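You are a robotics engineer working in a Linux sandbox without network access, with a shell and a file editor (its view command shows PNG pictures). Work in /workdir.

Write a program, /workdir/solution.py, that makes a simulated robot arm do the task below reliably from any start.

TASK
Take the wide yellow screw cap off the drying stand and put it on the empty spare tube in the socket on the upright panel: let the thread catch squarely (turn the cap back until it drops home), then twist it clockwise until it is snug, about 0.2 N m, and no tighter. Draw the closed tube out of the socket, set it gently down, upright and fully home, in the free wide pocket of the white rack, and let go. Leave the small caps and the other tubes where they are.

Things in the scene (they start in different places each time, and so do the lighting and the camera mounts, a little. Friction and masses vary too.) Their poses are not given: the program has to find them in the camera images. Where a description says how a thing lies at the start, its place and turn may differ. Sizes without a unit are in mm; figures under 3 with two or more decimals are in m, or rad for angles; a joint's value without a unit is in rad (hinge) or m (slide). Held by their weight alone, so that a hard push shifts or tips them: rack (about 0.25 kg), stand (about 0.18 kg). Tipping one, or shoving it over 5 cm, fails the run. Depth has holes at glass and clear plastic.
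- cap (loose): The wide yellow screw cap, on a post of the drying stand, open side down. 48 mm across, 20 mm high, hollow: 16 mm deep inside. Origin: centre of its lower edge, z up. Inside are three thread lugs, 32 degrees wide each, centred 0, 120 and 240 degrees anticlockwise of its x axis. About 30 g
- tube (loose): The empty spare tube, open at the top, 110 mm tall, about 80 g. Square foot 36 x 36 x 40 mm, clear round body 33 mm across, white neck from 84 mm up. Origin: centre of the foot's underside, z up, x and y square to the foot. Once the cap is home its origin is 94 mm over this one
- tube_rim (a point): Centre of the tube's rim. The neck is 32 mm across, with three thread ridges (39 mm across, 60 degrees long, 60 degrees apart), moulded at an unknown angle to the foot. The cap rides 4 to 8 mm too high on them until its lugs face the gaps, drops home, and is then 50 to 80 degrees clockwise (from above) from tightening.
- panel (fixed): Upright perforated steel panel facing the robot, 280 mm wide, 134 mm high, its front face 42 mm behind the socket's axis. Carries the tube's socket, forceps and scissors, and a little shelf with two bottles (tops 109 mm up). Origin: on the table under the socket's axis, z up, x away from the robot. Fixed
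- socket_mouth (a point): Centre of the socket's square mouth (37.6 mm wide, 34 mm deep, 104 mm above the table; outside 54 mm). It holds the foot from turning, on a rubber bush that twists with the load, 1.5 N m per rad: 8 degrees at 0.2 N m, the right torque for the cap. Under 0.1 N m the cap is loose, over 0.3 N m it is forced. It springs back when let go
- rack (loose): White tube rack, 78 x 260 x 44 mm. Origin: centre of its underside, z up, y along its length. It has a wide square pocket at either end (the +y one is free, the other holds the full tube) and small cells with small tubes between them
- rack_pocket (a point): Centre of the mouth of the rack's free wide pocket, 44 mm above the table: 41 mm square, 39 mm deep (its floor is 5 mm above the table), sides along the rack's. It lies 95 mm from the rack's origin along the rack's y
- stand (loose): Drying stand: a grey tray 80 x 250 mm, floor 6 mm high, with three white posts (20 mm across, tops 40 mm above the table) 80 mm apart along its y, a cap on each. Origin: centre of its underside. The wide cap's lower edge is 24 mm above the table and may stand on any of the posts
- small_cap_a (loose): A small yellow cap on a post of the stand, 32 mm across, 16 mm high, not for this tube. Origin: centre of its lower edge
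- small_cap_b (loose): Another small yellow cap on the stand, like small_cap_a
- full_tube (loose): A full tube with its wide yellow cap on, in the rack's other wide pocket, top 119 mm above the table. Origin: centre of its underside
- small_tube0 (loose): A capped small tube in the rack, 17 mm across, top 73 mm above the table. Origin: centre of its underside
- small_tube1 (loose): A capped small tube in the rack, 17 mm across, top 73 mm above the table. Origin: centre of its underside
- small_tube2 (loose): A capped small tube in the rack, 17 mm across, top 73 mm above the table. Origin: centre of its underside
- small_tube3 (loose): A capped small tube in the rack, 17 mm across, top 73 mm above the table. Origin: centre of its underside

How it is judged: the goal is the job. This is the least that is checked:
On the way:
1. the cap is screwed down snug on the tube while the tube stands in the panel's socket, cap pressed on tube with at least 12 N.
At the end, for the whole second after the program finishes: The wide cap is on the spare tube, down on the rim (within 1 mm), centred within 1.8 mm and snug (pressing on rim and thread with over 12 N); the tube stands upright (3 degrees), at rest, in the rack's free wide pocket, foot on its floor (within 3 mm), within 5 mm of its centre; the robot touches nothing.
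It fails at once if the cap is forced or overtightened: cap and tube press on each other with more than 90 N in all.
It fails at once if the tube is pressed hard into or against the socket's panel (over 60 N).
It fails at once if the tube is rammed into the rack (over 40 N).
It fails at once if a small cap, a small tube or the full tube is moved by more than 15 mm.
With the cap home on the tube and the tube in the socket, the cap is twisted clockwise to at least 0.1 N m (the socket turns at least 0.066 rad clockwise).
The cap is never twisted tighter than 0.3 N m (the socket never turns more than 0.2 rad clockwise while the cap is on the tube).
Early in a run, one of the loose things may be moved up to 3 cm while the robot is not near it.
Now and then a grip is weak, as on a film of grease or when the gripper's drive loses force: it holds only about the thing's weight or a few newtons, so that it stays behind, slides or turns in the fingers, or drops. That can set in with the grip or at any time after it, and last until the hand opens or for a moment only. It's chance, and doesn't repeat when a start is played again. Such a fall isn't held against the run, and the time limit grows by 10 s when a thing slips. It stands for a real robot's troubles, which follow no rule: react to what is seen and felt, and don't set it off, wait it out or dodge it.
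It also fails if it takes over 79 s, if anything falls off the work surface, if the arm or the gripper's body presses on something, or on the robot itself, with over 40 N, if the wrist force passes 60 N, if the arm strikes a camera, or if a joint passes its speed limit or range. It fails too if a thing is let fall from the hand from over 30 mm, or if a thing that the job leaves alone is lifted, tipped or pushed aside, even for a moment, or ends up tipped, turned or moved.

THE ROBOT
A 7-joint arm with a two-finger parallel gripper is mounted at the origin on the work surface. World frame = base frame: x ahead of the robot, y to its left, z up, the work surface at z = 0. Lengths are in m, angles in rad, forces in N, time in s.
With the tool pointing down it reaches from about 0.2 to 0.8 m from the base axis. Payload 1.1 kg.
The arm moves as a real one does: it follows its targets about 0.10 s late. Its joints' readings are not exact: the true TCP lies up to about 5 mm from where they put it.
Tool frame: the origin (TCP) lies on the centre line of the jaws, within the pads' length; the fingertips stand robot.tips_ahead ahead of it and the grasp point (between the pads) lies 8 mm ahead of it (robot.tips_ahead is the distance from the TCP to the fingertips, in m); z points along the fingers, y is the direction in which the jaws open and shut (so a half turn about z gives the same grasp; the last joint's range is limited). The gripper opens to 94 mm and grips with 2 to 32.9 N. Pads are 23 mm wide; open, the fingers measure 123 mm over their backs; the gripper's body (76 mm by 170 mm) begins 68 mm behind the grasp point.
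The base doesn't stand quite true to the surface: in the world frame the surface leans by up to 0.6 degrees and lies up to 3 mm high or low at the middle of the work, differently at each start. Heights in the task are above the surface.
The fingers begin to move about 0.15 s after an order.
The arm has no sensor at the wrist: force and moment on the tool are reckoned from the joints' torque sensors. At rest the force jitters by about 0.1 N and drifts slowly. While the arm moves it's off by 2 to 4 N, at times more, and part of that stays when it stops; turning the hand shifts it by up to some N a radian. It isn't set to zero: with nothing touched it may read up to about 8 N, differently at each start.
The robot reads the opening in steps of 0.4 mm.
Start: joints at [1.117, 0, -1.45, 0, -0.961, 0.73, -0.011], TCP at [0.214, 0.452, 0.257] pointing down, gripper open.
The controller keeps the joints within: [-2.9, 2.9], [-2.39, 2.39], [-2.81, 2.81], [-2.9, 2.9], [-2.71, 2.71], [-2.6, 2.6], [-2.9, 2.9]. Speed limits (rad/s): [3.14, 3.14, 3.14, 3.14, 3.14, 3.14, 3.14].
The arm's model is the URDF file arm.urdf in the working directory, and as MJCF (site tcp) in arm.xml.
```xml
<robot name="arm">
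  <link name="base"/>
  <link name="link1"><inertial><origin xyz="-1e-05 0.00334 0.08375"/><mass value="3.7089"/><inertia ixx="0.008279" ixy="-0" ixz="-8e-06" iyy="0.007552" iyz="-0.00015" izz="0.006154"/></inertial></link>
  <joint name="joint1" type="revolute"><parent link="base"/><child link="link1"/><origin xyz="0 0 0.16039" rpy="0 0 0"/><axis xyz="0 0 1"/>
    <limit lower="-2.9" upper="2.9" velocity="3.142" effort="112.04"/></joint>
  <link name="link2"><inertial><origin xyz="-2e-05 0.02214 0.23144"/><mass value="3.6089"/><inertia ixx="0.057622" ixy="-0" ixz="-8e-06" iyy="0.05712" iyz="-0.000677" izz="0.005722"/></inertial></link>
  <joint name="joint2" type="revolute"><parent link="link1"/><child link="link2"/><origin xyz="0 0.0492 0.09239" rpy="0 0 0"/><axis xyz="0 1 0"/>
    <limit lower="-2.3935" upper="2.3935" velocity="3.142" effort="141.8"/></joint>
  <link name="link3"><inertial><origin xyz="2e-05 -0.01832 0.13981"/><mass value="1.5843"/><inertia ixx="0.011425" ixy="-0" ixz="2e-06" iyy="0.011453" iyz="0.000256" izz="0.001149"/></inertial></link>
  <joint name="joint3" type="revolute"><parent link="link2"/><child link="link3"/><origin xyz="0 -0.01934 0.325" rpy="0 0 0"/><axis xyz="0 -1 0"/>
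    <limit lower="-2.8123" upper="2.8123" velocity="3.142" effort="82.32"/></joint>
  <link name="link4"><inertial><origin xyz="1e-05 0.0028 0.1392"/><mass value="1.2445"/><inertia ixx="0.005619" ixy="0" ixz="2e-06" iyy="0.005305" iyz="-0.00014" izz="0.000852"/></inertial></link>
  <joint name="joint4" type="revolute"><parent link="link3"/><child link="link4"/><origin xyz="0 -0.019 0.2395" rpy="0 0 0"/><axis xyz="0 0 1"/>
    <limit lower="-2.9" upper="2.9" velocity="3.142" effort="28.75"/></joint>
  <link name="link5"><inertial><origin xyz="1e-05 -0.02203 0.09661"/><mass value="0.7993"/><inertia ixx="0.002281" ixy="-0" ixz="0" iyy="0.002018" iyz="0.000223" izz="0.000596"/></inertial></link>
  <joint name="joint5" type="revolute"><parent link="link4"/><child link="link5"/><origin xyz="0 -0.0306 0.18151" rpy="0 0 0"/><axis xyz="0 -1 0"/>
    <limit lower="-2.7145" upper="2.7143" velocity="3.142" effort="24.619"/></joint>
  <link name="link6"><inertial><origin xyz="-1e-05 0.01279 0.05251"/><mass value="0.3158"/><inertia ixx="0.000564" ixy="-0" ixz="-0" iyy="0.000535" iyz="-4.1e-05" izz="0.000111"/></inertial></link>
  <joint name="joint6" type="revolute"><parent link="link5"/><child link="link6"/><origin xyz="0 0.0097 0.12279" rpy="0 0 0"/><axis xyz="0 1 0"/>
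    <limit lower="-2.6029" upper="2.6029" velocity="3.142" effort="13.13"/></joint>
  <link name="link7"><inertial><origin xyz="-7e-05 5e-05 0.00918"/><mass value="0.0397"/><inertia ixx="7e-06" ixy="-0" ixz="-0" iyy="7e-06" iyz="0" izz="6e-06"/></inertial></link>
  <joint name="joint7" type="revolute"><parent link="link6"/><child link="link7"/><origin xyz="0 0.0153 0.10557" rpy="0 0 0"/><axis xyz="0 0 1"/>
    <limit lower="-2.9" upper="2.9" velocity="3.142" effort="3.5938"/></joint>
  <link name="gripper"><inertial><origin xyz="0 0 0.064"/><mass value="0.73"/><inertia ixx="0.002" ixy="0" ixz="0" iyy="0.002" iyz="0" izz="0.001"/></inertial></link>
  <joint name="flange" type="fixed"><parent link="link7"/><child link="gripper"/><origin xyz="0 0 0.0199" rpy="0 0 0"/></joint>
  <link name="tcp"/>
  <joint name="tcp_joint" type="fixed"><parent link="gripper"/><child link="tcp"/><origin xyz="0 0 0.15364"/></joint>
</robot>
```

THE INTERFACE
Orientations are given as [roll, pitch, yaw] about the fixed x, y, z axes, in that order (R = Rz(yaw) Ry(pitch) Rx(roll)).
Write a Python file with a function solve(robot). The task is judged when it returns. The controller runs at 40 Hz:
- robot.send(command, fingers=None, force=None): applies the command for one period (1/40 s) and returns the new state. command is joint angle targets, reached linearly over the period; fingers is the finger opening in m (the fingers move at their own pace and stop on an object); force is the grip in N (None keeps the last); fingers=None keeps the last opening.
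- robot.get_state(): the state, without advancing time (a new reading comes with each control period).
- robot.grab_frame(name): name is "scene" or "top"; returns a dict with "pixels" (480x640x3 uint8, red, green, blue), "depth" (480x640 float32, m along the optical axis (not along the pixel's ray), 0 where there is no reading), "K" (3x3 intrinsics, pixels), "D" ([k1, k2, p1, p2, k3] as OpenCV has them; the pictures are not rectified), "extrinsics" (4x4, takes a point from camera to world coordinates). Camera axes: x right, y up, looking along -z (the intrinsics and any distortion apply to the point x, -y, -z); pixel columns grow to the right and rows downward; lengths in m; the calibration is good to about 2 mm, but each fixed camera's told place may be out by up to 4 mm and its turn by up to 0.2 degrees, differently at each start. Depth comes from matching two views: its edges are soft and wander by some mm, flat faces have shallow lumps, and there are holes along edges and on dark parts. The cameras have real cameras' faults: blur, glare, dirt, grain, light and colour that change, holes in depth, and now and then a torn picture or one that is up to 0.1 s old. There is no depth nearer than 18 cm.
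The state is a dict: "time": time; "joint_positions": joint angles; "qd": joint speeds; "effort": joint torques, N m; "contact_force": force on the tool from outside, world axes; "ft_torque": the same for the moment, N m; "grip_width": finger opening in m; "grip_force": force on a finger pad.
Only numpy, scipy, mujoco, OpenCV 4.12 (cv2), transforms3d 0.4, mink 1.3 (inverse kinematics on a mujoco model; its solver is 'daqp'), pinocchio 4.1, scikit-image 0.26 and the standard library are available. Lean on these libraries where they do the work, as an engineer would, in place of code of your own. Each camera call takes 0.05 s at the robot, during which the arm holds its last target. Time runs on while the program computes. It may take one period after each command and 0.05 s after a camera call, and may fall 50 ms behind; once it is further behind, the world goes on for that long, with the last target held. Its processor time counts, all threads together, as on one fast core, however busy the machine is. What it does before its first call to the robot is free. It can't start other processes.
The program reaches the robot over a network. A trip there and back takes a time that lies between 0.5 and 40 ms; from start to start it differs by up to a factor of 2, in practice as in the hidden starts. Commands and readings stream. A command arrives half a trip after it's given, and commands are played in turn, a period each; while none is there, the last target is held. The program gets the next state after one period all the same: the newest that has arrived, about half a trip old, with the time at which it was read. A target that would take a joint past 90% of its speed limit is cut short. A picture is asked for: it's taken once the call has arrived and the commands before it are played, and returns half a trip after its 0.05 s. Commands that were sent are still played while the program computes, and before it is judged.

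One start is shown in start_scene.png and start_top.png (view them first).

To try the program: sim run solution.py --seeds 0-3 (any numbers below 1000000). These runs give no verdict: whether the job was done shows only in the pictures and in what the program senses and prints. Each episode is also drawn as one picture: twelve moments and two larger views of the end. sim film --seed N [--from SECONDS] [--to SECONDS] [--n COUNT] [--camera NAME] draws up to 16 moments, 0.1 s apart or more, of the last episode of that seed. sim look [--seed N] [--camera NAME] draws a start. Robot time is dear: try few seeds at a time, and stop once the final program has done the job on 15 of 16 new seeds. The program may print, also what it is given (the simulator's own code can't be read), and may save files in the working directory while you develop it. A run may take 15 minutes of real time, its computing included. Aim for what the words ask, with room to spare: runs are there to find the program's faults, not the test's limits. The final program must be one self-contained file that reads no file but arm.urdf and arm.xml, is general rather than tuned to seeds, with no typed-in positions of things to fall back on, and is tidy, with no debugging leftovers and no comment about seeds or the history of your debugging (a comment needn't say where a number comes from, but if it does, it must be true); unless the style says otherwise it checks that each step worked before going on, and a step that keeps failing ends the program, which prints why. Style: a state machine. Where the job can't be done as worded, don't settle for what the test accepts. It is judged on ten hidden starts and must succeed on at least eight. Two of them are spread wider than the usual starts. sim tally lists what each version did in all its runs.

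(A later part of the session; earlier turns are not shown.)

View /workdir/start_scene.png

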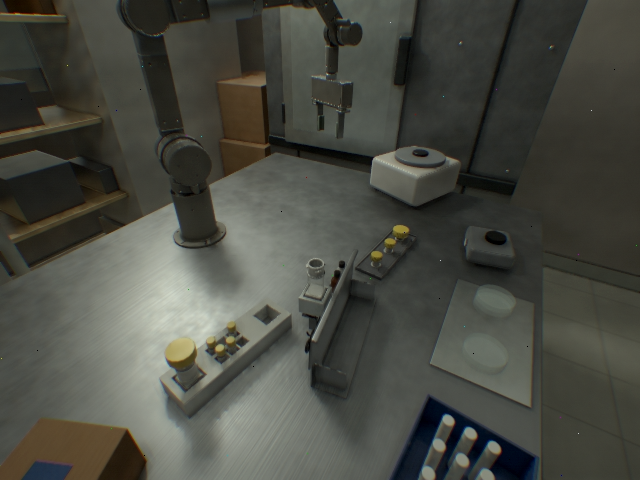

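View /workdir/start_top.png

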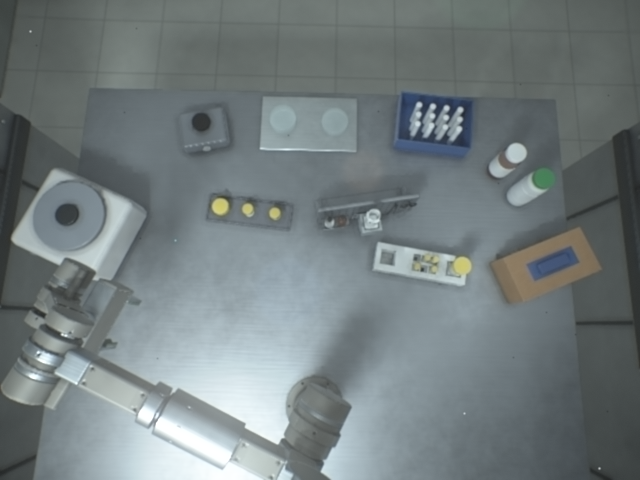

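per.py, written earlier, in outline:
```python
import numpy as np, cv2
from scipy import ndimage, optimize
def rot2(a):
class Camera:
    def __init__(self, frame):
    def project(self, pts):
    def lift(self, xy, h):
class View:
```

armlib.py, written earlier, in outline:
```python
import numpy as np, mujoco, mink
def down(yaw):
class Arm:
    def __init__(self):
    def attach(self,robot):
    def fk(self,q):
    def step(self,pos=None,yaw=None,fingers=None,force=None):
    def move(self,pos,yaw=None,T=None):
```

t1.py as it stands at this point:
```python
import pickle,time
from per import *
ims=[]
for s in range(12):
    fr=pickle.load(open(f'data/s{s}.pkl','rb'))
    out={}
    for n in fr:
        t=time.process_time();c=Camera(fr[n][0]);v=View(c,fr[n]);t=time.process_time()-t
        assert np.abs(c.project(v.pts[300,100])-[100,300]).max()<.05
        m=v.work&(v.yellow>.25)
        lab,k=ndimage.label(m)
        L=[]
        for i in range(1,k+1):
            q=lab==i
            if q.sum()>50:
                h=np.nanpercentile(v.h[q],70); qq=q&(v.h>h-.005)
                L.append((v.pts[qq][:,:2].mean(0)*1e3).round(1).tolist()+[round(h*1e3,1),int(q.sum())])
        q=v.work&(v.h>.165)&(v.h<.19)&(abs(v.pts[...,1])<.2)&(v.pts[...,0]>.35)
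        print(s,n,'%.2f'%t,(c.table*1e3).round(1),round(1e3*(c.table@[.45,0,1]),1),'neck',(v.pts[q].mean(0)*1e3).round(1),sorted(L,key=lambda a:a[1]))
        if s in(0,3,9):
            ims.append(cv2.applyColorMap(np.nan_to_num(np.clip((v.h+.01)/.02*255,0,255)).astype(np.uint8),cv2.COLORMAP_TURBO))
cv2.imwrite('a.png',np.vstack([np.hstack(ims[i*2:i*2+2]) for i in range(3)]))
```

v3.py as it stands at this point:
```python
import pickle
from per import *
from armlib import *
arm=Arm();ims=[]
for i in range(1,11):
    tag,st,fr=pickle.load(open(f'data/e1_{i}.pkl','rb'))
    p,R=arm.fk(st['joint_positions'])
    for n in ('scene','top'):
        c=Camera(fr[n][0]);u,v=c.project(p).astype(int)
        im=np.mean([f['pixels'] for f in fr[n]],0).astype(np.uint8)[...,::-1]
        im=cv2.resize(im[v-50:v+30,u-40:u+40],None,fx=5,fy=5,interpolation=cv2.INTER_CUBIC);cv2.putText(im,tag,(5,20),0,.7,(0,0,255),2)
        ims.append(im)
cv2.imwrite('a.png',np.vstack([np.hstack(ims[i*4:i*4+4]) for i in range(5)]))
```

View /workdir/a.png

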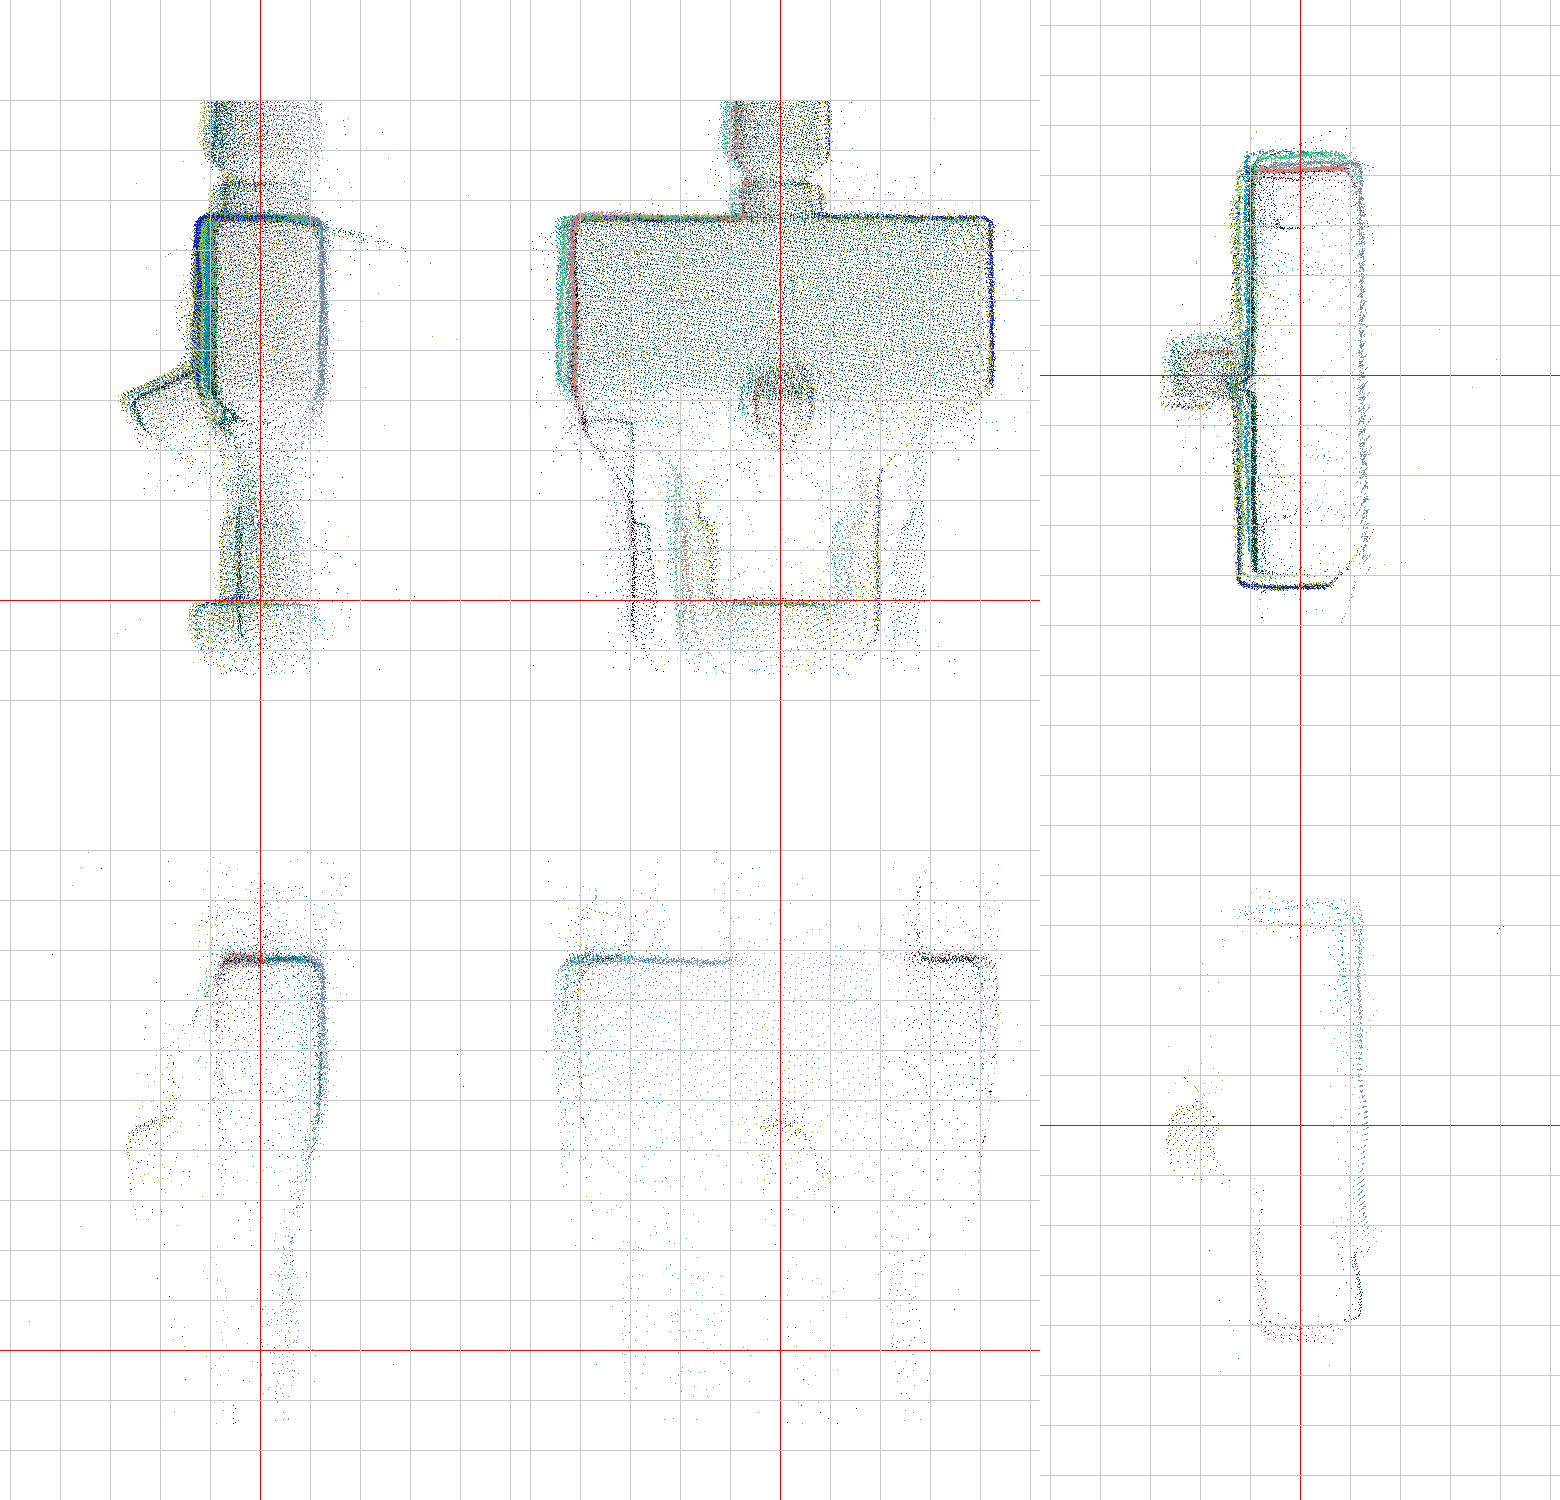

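```bash
cd /workdir; cat > per.py <<'E'
import cv2
import numpy as np
from scipy import ndimage

CAP_R, CAP_H = 0.024, 0.020
SMALL_CAP_R, SMALL_CAP_H = 0.016, 0.016
RIM_H, RIM_INNER_R = 0.180, 0.0135
SOCKET_H, SOCKET_HALF = 0.104, 0.027
PANEL_H = 0.134
RACK_H, RACK_HALF, POCKET_HALF, POCKET_Y = 0.044, (0.039, 0.130), 0.0205, 0.095
HOUSING_HALF, HOUSING_Z = (0.0235, 0.085), (-0.1536, -0.082)

def rot2(a):
    return np.array([[np.cos(a), -np.sin(a)], [np.sin(a), np.cos(a)]])

def sample(image, uv):
    """Bilinear samples of an image at pixel positions uv (rows x columns x 2)."""
    uv = uv.astype(np.float32)
    return cv2.remap(image, uv[..., 0], uv[..., 1], cv2.INTER_LINEAR, borderMode=cv2.BORDER_REPLICATE)


class Camera:
    """A fixed camera and the table plane as that camera sees it."""

    def __init__(self, frame):
        self.K, self.D = np.asarray(frame["K"], float), np.asarray(frame["D"], float)
        pose = np.asarray(frame["extrinsics"], float)
        self.R, self.origin = pose[:3, :3] * [1, -1, -1], pose[:3, 3]
        size = frame["depth"].shape[::-1]
        x, y = cv2.initInverseRectificationMap(self.K, self.D, np.eye(3), np.eye(3), size, cv2.CV_32FC1)
        self.rays = (np.dstack([x, y, np.ones_like(x)]) @ self.R.T).astype(np.float32)
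        self.table = None

    def project(self, points):
        local = (np.asarray(points, float) - self.origin) @ self.R
        xy = local[..., :2] / local[..., 2:]
        r2 = (xy ** 2).sum(-1, keepdims=True)
        k1, k2, p1, p2, k3 = self.D
        xy = (xy * (1 + r2 * (k1 + r2 * (k2 + r2 * k3)) + 2 * (xy @ [p2, p1])[..., None]) + r2 * [p2, p1])
        return xy * np.diag(self.K)[:2] + self.K[:2, 2]

    def at_height(self, xy, height):
        """The point that lies a given height over the table at xy."""
        xy = np.asarray(xy, float)
        z = xy @ self.table[:2] + self.table[2] + height
        return np.concatenate([xy, z[..., None]], -1)

    def fit_table(self, points):
        design = np.c_[points[:, :2], np.ones(len(points))]
        keep = abs(points[:, 2]) < 0.02
        for tolerance in (0.008, 0.005, 0.004, 0.004):
            self.table = np.linalg.lstsq(design[keep], points[keep, 2], rcond=None)[0]
            keep = abs(design @ self.table - points[:, 2]) < tolerance


class View:
    """A few frames of one camera merged into colour, 3D points and height over the table."""

    def __init__(self, camera, frames):
        self.camera = camera
        self.rgb = self.merge([f["pixels"] for f in frames])
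        depths = np.array([f["depth"] for f in frames], np.float32)
        count = (depths > 0).sum(0, dtype=np.float32)
        self.valid = count > len(frames) / 2
        self.depth = np.where(self.valid, depths.sum(0) / np.maximum(count, 1), 0)
        self.points = camera.rays * self.depth[..., None] + camera.origin.astype(np.float32)
        x, y, z = self.points.transpose(2, 0, 1)
        self.work = self.valid & (x > 0.12) & (x < 0.8) & (abs(y) < 0.65)
        if camera.table is None:
            camera.fit_table(self.points[self.work & (x < 0.7)][::7].astype(float))
        a, b, c = camera.table.astype(np.float32)
        self.height = np.where(self.valid, z - a * x - b * y - c, np.float32(np.nan))
        white = np.median(self.rgb[::8, ::8][(self.work & (abs(self.height) < 0.005))[::8, ::8]], 0)
        r, g, b = (self.rgb * (white.mean() / white)).transpose(2, 0, 1)
        self.yellow = (np.minimum(r, g) - b) / (np.maximum(r, g) + 10)

    @staticmethod
    def merge(images):
        images = np.array(images)
        return (images.sum(0, dtype=np.float32) - images.max(0) - images.min(0)) / (len(images) - 2)

    def unhidden(self, points, margin=0.025):
        """Which of the points are in the picture with nothing in front of them."""
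        uv = self.camera.project(points)
        inside = ((uv > 4) & (uv < np.array(self.depth.shape[::-1]) - 5)).all(-1)
        nearest = cv2.erode(np.where(self.valid, self.depth, np.float32(9)), np.ones((3, 3)))
        return inside & (sample(nearest, uv[None])[0] > (points - self.camera.origin) @ self.camera.R[:, 2] - margin)


def circle_outline(radius, height, count=48):
    """Outline rows are x, y, height and the normal's x, y."""
    angle = np.linspace(0, 2 * np.pi, count, endpoint=False)
    normal = np.c_[np.cos(angle), np.sin(angle)]
    return np.c_[radius * normal, np.full(count, height), normal]


def box_outline(half_x, half_y, height, centre_y=0.0, step=0.003):
    rows = []
    for sign in (-1, 1):
        rows += [(sign * half_x, centre_y + y, height, sign, 0) for y in np.linspace(step - half_y, half_y - step, int(2 * half_y / step))]
        rows += [(x, centre_y + sign * half_y, height, 0, sign) for x in np.linspace(step - half_x, half_x - step, int(2 * half_x / step))]
    return np.array(rows)


def cap_outline(camera, xy, top, radius=CAP_R, height=CAP_H):
    """An upright cap's silhouette: the top edge on the far side, the lower edge on the near side."""
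    outline = circle_outline(radius, top)
    outline[outline[:, 3:] @ (camera.origin[:2] - xy) > 0, 2] -= height
    return outline


def fit_outline(view, image, outline, pose, reach, turn=0.0, sign=0):
    """Shift (and turn) an outline at pose (x, y, yaw) onto the edges of an image.

    sign is +1 or -1 where the image is known to rise or fall along the normals.
    Returns the pose and the share of the outline that is in view.
    """
    camera, R = view.camera, rot2(pose[2])
    arm, normal = outline[:, :2] @ R.T, outline[:, 3:] @ R.T
    points = camera.at_height(pose[:2] + arm, outline[:, 2])
    seen = view.unhidden(points)
    if seen.sum() < 8:
        return np.array(pose), 0.0
    arm, normal, points = arm[seen], normal[seen], points[seen]
    uv = camera.project(points)
    jacobian = np.stack([camera.project(points + d) - uv for d in 1e-4 * np.eye(3)[:2]], -1) / 1e-4
    across = np.linalg.solve(jacobian.transpose(0, 2, 1), normal[..., None])[..., 0]
    across /= np.linalg.norm(across, axis=1, keepdims=True)
    per_shift = np.einsum("ni,nij->nj", across, jacobian)
    per_turn = per_shift[:, 1] * arm[:, 0] - per_shift[:, 0] * arm[:, 1]
    gain = np.c_[per_shift, per_turn]

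    step = 0.125
    span = np.ceil((abs(gain) @ [reach, reach, turn]).max()) + 2
    offsets = np.arange(-span, span + step / 2, step)
    profile = sample(image, uv[:, None] + offsets[:, None] * across[:, None]).reshape(len(uv), len(offsets), -1)
    slope = ndimage.gaussian_filter1d(profile, 0.5 / step, axis=1, order=1, mode="nearest")
    edge = np.maximum(sign * slope[..., 0], 0) if sign else np.linalg.norm(slope, axis=-1)
    peak = edge.max(1, keepdims=True)
    edge = edge / (peak + 0.5 * np.median(peak) + 1e-9)

    best, width = np.zeros(3), np.array([reach, reach, turn])
    for _ in range(3):
        axes = [np.linspace(-w, w, 11 if w else 1) for w in width]
        trials = best + np.stack(np.meshgrid(*axes), -1).reshape(-1, 3)
        where = np.dstack([(trials @ gain.T + span) / step, np.tile(np.arange(len(uv)), (len(trials), 1))])
        best = trials[sample(edge, where).sum(1).argmax()]
        width = width / 4
    return pose + best, seen.mean()


def yellow_things(view):
    """The yellow blobs on the bench: centre (x, y), top height and width of each."""
    labels, _ = ndimage.label(view.work & (view.yellow > 0.12) & (view.height > 0.008))
    things = []
    for index, box in enumerate(ndimage.find_objects(labels), 1):
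        blob = labels[box] == index
        if blob.sum() < 30:
            continue
        blob &= view.yellow[box] > 0.5 * np.percentile(view.yellow[box][blob], 90)
        top = np.percentile(view.height[box][blob], 75)
        blob &= view.height[box] > top - 0.012
        points = view.points[box][blob]
        width = 2 * np.sqrt(blob.sum() / np.pi) * np.median(view.depth[box][blob]) / view.camera.K[0, 0]
        things.append((points[:, :2].mean(0).astype(float), float(top), float(width)))
    return things


def fit_cap(view, xy, top, radius=CAP_R, height=CAP_H, reach=0.012):
    outline = cap_outline(view.camera, xy, top, radius, height)
    pose, _ = fit_outline(view, view.yellow, outline, np.r_[xy, 0], reach, sign=-1)
    pose, seen = fit_outline(view, view.yellow, outline, pose, 0.003, sign=-1)
    return pose[:2], seen


def find_socket(view):
    """Coarse pose of the socket: a lone neck at rim height in front of the panel's long top edge."""
    ridge = view.points[view.work & (abs(view.height - PANEL_H + 0.003) < 0.008)][:, :2]
    labels, count = ndimage.label(ndimage.binary_dilation(view.work & (abs(view.height - RIM_H + 0.008) < 0.014), iterations=2))
    best, most = None, 60
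    for index, box in enumerate(ndimage.find_objects(labels), 1):
        neck = view.points[box][(labels[box] == index) & (view.height[box] > RIM_H - 0.022)][:, :2]
        if len(neck) < 25 or neck.std(0).max() > 0.02:
            continue
        centre = neck.mean(0).astype(float)
        near = ridge[(abs(np.linalg.norm(ridge - centre, axis=1) - 0.095) < 0.055)] - centre
        if len(near) < most:
            continue
        dy, dx, *through = cv2.fitLine((near[:, ::-1] * 1000).astype(np.float32), cv2.DIST_HUBER, 2, 0.01, 0.001).ravel()
        behind = np.array([dy, -dx], float)
        behind *= np.sign(behind @ through[::-1])
        support = (abs(near @ behind - 0.045) < 0.012).sum()
        if support > most:
            best, most = np.r_[centre, np.arctan2(behind[1], behind[0])], support
    return best


def fit_rim(view, pose, reach):
    return fit_outline(view, np.ascontiguousarray(view.rgb[..., 1]), circle_outline(RIM_INNER_R, RIM_H), pose, reach, sign=1)


def fit_socket(view, pose, reach):
    return fit_outline(view, view.rgb, box_outline(SOCKET_HALF, SOCKET_HALF, SOCKET_H), pose, reach)


RACK_OUTLINE = np.vstack([box_outline(*RACK_HALF, RACK_H, step=0.005),
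                          box_outline(POCKET_HALF, POCKET_HALF, RACK_H, POCKET_Y) * [1, 1, 1, -1, -1]])


def find_rack(view):
    """Coarse pose of the rack, by matching its top face to what is seen at that height."""
    cell = 0.004
    grid = np.stack(np.meshgrid(np.arange(0.05, 0.85, cell), np.arange(-0.7, 0.7, cell), indexing="ij"), -1)
    height = sample(view.height, view.camera.project(view.camera.at_height(grid, RACK_H)))
    evidence = (abs(height - RACK_H) < 0.009).astype(np.float32) - (height < RACK_H - 0.016)
    axis = np.arange(-38, 39) * cell
    patch = np.stack(np.meshgrid(axis, axis, indexing="ij"), -1)

    def match(yaw, area):
        local = patch @ rot2(yaw)
        outside = np.maximum((abs(local) - RACK_HALF).max(-1), POCKET_HALF - abs(local - [0, POCKET_Y]).max(-1))
        template = np.clip(-outside / cell, -1, 1) * (outside < 0.02)
        _, score, _, (j, i) = cv2.minMaxLoc(cv2.matchTemplate(area, template.astype(np.float32), cv2.TM_CCORR))
        return score / abs(template).sum(), i, j, yaw

    _, i, j, yaw = max(match(yaw, evidence) for yaw in np.radians(np.arange(-90, 90, 9)))
    i, j = max(i - 6, 0), max(j - 6, 0)
    area = evidence[i:i + len(axis) + 12, j:j + len(axis) + 12]
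    score, di, dj, yaw = max(match(yaw + flip + d, area) for flip in (0, np.pi) for d in np.radians(np.arange(-7, 8)))
    return np.r_[grid[i + di + 38, j + dj + 38], yaw], score


def fit_rack(view, pose, reach=0.005):
    return fit_outline(view, view.rgb, RACK_OUTLINE, pose, reach, turn=0.02)


def fit_housing(view, tcp, R):
    """Where the camera sees the hand, less where the joints put it, from the faces of the gripper's housing."""
    centre = np.array([0, 0, np.mean(HOUSING_Z)])
    half = np.r_[HOUSING_HALF, np.ptp(HOUSING_Z) / 2]
    near = view.valid & (abs(view.points - (tcp + R @ centre).astype(np.float32)).max(-1) < 0.12)
    points = (view.points[near] - tcp) @ R - centre
    side = np.sign((view.camera.origin - tcp) @ R - centre)
    shift, counts = np.zeros(3), np.zeros(3, int)
    for band, margin in ((0.018, 0.014), (0.008, 0.008), (0.005, 0.008), (0.005, 0.008)):
        for axis in range(3):
            p = points - shift
            gap = p[:, axis] - side[axis] * half[axis]
            face = (abs(gap) < band) & np.delete(abs(p) < half - margin, axis, 1).all(1) & (abs(p[:, 1]) > 0.025 * (axis != 1))
            counts[axis] = face.sum()
            if counts[axis] > 10:
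                shift[axis] += np.median(gap[face])
    return R @ shift, counts
E
cat > t1.py <<'E'
import pickle,time
from per import *
np.set_printoptions(precision=1,suppress=True,linewidth=200)
def draw(im,v,o,pose,S):
    P=v.camera.at_height(pose[:2]+o[:,:2]@rot2(pose[2]).T,o[:,2]);uv=v.camera.project(P)
    for p in uv[v.unhidden(P)]: cv2.circle(im,tuple(((p+.5)*S-.5).round().astype(int).tolist()),1,(0,0,255),-1)
ims=[]
for s in range(12):
    fr=pickle.load(open(f'data/s{s}.pkl','rb'))
    t=time.process_time()
    T,S=[View(Camera(fr[n][0]),fr[n]) for n in ('top','scene')];t1=time.process_time()
    th=yellow_things(T);print(s,[(round(a[1]*1e3),round(a[2]*1e3)) for a in th])
    sk=find_socket(T);rk,sc=find_rack(T);t2=time.process_time()
    A=[];B=[];N=[];D=[[],[]]
    for xy,top,w in th:
        if w>.06 or w<.026: continue
        top=.119 if top>.1 else .044 if top<.05 else None
        if top is None: continue
        r,h=(CAP_R,CAP_H) if w>.04 else (SMALL_CAP_R,SMALL_CAP_H)
        a,_=fit_cap(T,xy,top,r,h,.005);b,seen=fit_cap(S,a,top,r,h)
        D[0].append((cap_outline(T.camera,a,top,r,h),np.r_[a,0]));D[1].append((cap_outline(S.camera,b,top,r,h),np.r_[b,0]))
        if seen>.8: A.append(a);B.append(b);N.append('full' if top>.1 else 'wide' if w>.04 else 'small')
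    A=np.array(A);B=np.array(B);off=np.r_[np.median(B-A,0),0]
    a,_=fit_rim(T,sk,.006);b,_=fit_rim(S,a+off,.006);a2,_=fit_socket(T,sk,.006);b2,_=fit_socket(S,a2+off,.005)
    a3,_=fit_rack(T,rk);b3,seen=fit_rack(S,a3+off)
    for k,(p,q,r) in enumerate(((a,a2,a3),(b,b2,b3))): D[k]+=[(circle_outline(RIM_INNER_R,RIM_H),p),(box_outline(.027,.027,.104),q),(RACK_OUTLINE,r)]
    pk=lambda p:p[:2]+rot2(p[2])@[0,POCKET_Y]
    A=np.vstack([A,a[:2],a2[:2],pk(a3)]);B=np.vstack([B,b[:2],b2[:2],pk(b3)]);N+=['rim','sock','pock']
    za,zb=A@[1,1j],B@[1,1j];c=np.linalg.lstsq(np.c_[za,np.ones(len(za))],zb,rcond=None)[0];res=zb-c[0]*za-c[1]
    print('  t %.2f %.2f %.2f'%(t1-t,t2-t1,time.process_time()-t2),'rack %.2f'%sc,'d',(a3-rk)*[1e3,1e3,57.3],'seen %.2f dyaw %.2f'%(seen,np.degrees(b3[2]-a3[2]-np.angle(c[0]))),'scale %.4f rot %.2f'%(abs(c[0]),np.degrees(np.angle(c[0]))),'rim-coarse',(a-sk)[:2]*1e3,'rim-sock',(a-a2)[:2]*1e3,(b-b2)[:2]*1e3)
    print('  ',' '.join('%s(%.1f,%.1f)'%(n,r.real*1e3,r.imag*1e3) for n,r in zip(N,res)))
    for k,v in enumerate((T,S)):
        im=cv2.resize(v.rgb[...,::-1].astype(np.uint8),None,fx=4,fy=4,interpolation=cv2.INTER_CUBIC)
        for o,p in D[k]: draw(im,v,o,p,4)
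        for xy,h in ((D[k][-2][1][:2],.13),(D[k][-1][1][:2],.044)):
            u,w=(v.camera.project(v.camera.at_height(xy,h))*4).astype(int);ims.append(cv2.getRectSubPix(im,(300 if h>.1 else 480,320),(int(u),int(w))))
for j,n in enumerate('ab'): cv2.imwrite(n+'.png',np.vstack([np.hstack(ims[i*4:i*4+4]) for i in range(j*6,j*6+6)]))
from armlib import *
arm=Arm();cam=None
for i in range(11):
    tag,st,fr=pickle.load(open(f'data/e1_{i}.pkl','rb'));cam=cam or Camera(fr['scene'][0])
    p,R=arm.fk(st['joint_positions']);d,n=fit_housing(View(cam,fr['scene']),p,R);print(tag,d*1e3,n,(cam.origin-p)@R*100)
E
python t1.py
```

View /workdir/a.png

```text
0 [(42, 45), (100, 116), (120, 40), (62, 34), (40, 28), (40, 29)]
  t 0.53 0.25 0.39 rack 0.80 d [2.9 1.1 0.2] seen 0.89 dyaw 0.20 scale 0.9915 rot -0.25 rim-coarse [-2.7 -1.5] rim-sock [-1.4 -0.4] [-2.6  0.9]
   wide(2.4,5.8) full(-4.3,-11.3) small(1.6,4.7) small(-7.1,-2.1) rim(3.7,0.7) sock(5.0,-0.6) pock(-1.3,2.9)
1 [(39, 31), (39, 29), (43, 44), (100, 117), (118, 42), (59, 47)]
  t 0.37 0.19 0.27 rack 0.79 d [-2.2  2.5 -0.5] seen 0.73 dyaw -0.68 scale 1.0019 rot 0.45 rim-coarse [-2.8 -0.2] rim-sock [-2.5  0.5] [-11.3  -0.6]
   small(-1.7,4.2) wide(1.3,-3.9) full(-5.8,2.5) rim(-1.9,-1.4) sock(6.8,-0.3) pock(1.4,-1.1)
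2 [(101, 118), (40, 31), (117, 44), (43, 45), (66, 16), (42, 31)]
  t 0.61 0.33 0.49 rack 0.79 d [2.9 3.1 0.2] seen 0.74 dyaw 0.09 scale 0.9925 rot -0.17 rim-coarse [-1.7  2.5] rim-sock [-3.5  0.5] [ 1.1 -0.8]
   small(1.1,3.3) wide(1.8,3.7) small(-6.6,-6.7) rim(4.8,-1.6) sock(0.2,-0.3) pock(-1.2,1.7)
3 [(100, 118), (69, 17), (118, 42), (69, 17), (64, 16), (42, 30), (43, 30), (44, 45)]
  t 0.42 0.25 0.29 rack 0.78 d [ 0.   1.1 -1.1] seen 0.84 dyaw 0.16 scale 0.9939 rot 0.27 rim-coarse [-2.3 -0.4] rim-sock [-4.  -0.5] [-10.5   2.5]
   full(-2.1,2.5) small(0.6,1.8) small(-0.6,1.6) wide(1.2,0.3) rim(-2.5,-1.7) sock(4.0,-4.7) pock(-0.7,0.1)
4 [(40, 32), (46, 43), (117, 43), (41, 31), (61, 21), (100, 121)]
  t 0.43 0.35 0.36 rack 0.78 d [-1.7 -1.  -1.2] seen 0.90 dyaw 1.00 scale 1.0037 rot -0.27 rim-coarse [4.  2.9] rim-sock [4. 0.] [2.4 1.1]
   wide(-0.3,0.1) full(-2.4,1.2) small(-1.1,0.5) rim(1.2,0.5) sock(2.9,-0.7) pock(-0.3,-1.6)
5 [(100, 120), (41, 28), (41, 29), (41, 47), (118, 43), (60, 45), (408, 47), (420, 14), (658, 14), (640, 34), (656, 10), (655, 8)]
  t 0.37 0.21 0.40 rack 0.80 d [ 0.8 -1.9 -0.3] seen 0.91 dyaw 0.21 scale 1.0005 rot 0.08 rim-coarse [-2.2  0.5] rim-sock [-5.3  1.5] [ 7.  -0.2]
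   small(-2.6,1.2) wide(-4.1,2.2) full(-0.4,3.6) full(-0.2,5.4) full(4.5,-2.3) rim(6.2,-4.7) sock(-6.1,-3.0) pock(2.6,-2.4)
6 [(38, 29), (43, 41), (119, 39), (43, 31), (62, 42), (101, 121)]
  t 0.38 0.21 0.29 rack 0.80 d [ 1.1  1.  -0.2] seen 0.93 dyaw -1.02 scale 0.9961 rot 0.23 rim-coarse [ 3.4 -1.9] rim-sock [-2.8 -0.1] [1.3 4.5]
   small(-1.6,-1.5) wide(0.4,1.5) full(-4.2,1.4) small(-1.3,0.7) rim(3.2,1.5) sock(-0.9,-3.1) pock(4.3,-0.4)
7 [(119, 39), (64, 34), (66, 19), (44, 44), (42, 31), (39, 28), (100, 117)]
  t 0.36 0.22 0.34 rack 0.81 d [ 2.5 -0.3  0.3] seen 0.75 dyaw -0.59 scale 0.9932 rot 0.16 rim-coarse [-2.6  2. ] rim-sock [-3.5  0.4] [-7.1 -0.1]
   wide(0.6,-0.4) small(-1.2,0.8) small(0.1,1.8) rim(-0.6,-1.7) sock(2.9,-1.3) pock(-1.8,0.7)
8 [(120, 41), (60, 49), (43, 33), (40, 30), (44, 48), (102, 119)]
  t 0.58 0.25 0.43 rack 0.78 d [-0.4 -1.   0. ] seen 0.80 dyaw -0.71 scale 0.9882 rot 0.38 rim-coarse [-6.2 -0.1] rim-sock [-2.9 -0.5] [-8.3 -1.6]
   full(-3.8,2.0) small(-0.8,4.2) small(-0.3,-0.6) wide(-1.1,-4.3) rim(-1.0,-0.8) sock(4.4,0.3) pock(2.6,-0.8)
9 [(118, 41), (64, 36), (62, 18), (100, 115), (42, 45), (44, 30), (41, 30)]
  t 0.38 0.22 0.32 rack 0.79 d [-0.2 -0.5 -0.2] seen 0.82 dyaw -0.15 scale 0.9984 rot 0.40 rim-coarse [-0.4  4.8] rim-sock [-3.   5.2] [ 0.  -5.6]
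   wide(0.2,1.7) small(-2.3,1.1) small(-1.3,-0.9) rim(4.0,-9.1) sock(0.9,1.8) pock(-1.6,5.4)
10 [(117, 43), (40, 32), (42, 43), (41, 31), (100, 118)]
  t 0.45 0.24 0.41 rack 0.79 d [-0.3  3.2 -1.5] seen 0.92 dyaw 0.42 scale 0.9889 rot 0.01 rim-coarse [ 1.3 -3.5] rim-sock [ 2.6 -2.3] [-1.5 -0.3]
   full(-3.6,-0.8) small(-0.5,0.6) wide(0.7,1.9) small(-0.5,1.8) rim(-0.5,-1.5) sock(3.6,-3.4) pock(0.8,1.5)
11 [(42, 29), (43, 46), (42, 31), (101, 114), (66, 30), (118, 39), (65, 16)]
  t 0.36 0.21 0.31 rack 0.78 d [ 2.4  2.2 -0.4] seen 0.92 dyaw -0.48 scale 1.0007 rot 1.19 rim-coarse [-3.1  1.4] rim-sock [-4.5 -0.4] [2.5 3.8]
   small(2.7,1.7) wide(-0.7,-0.4) small(-0.2,-3.6) full(2.8,-0.4) rim(3.0,3.8) sock(-4.0,-0.6) pock(-3.7,-0.4)
start [ 2.1 -2.8 -1.2] [368 153  49] [ 70.5 -94.8 -32.3]
high [-6.7 -0.8 -0.8] [3240   28  581] [-47.8   8.5 -32. ]
hover [-5.4 -1.6 -1.4] [177 583 449] [ -8.6 -47.8 -49. ]
around [-4.9 -1.7 -0.4] [151 477 418] [ -8.7 -47.7 -54.3]
lifted [-5.  -1.7 -0.9] [171 609 457] [ -8.7 -47.9 -47.6]
above0 [-1.3 -0.8 -0.7] [652 418 240] [ 29.9 -55.5 -36.5]
above1 [-4.7 -2.5 -0.6] [324 459 174] [-18.1 -60.4 -36.6]
above2 [-4.3 -1.3 -0.8] [1306  115  248] [-55.5 -29.9 -36.6]
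above3 [-4.3 -0.7 -0.6] [1443   45  216] [-60.4  18.1 -36.5]
above4 [-1.6 -1.1 -0.8] [664 424 237] [-29.9  55.5 -36.6]
touch [-1.1 -0.9 -0.5] [610 391 238] [-29.9  55.5 -38.9]
```

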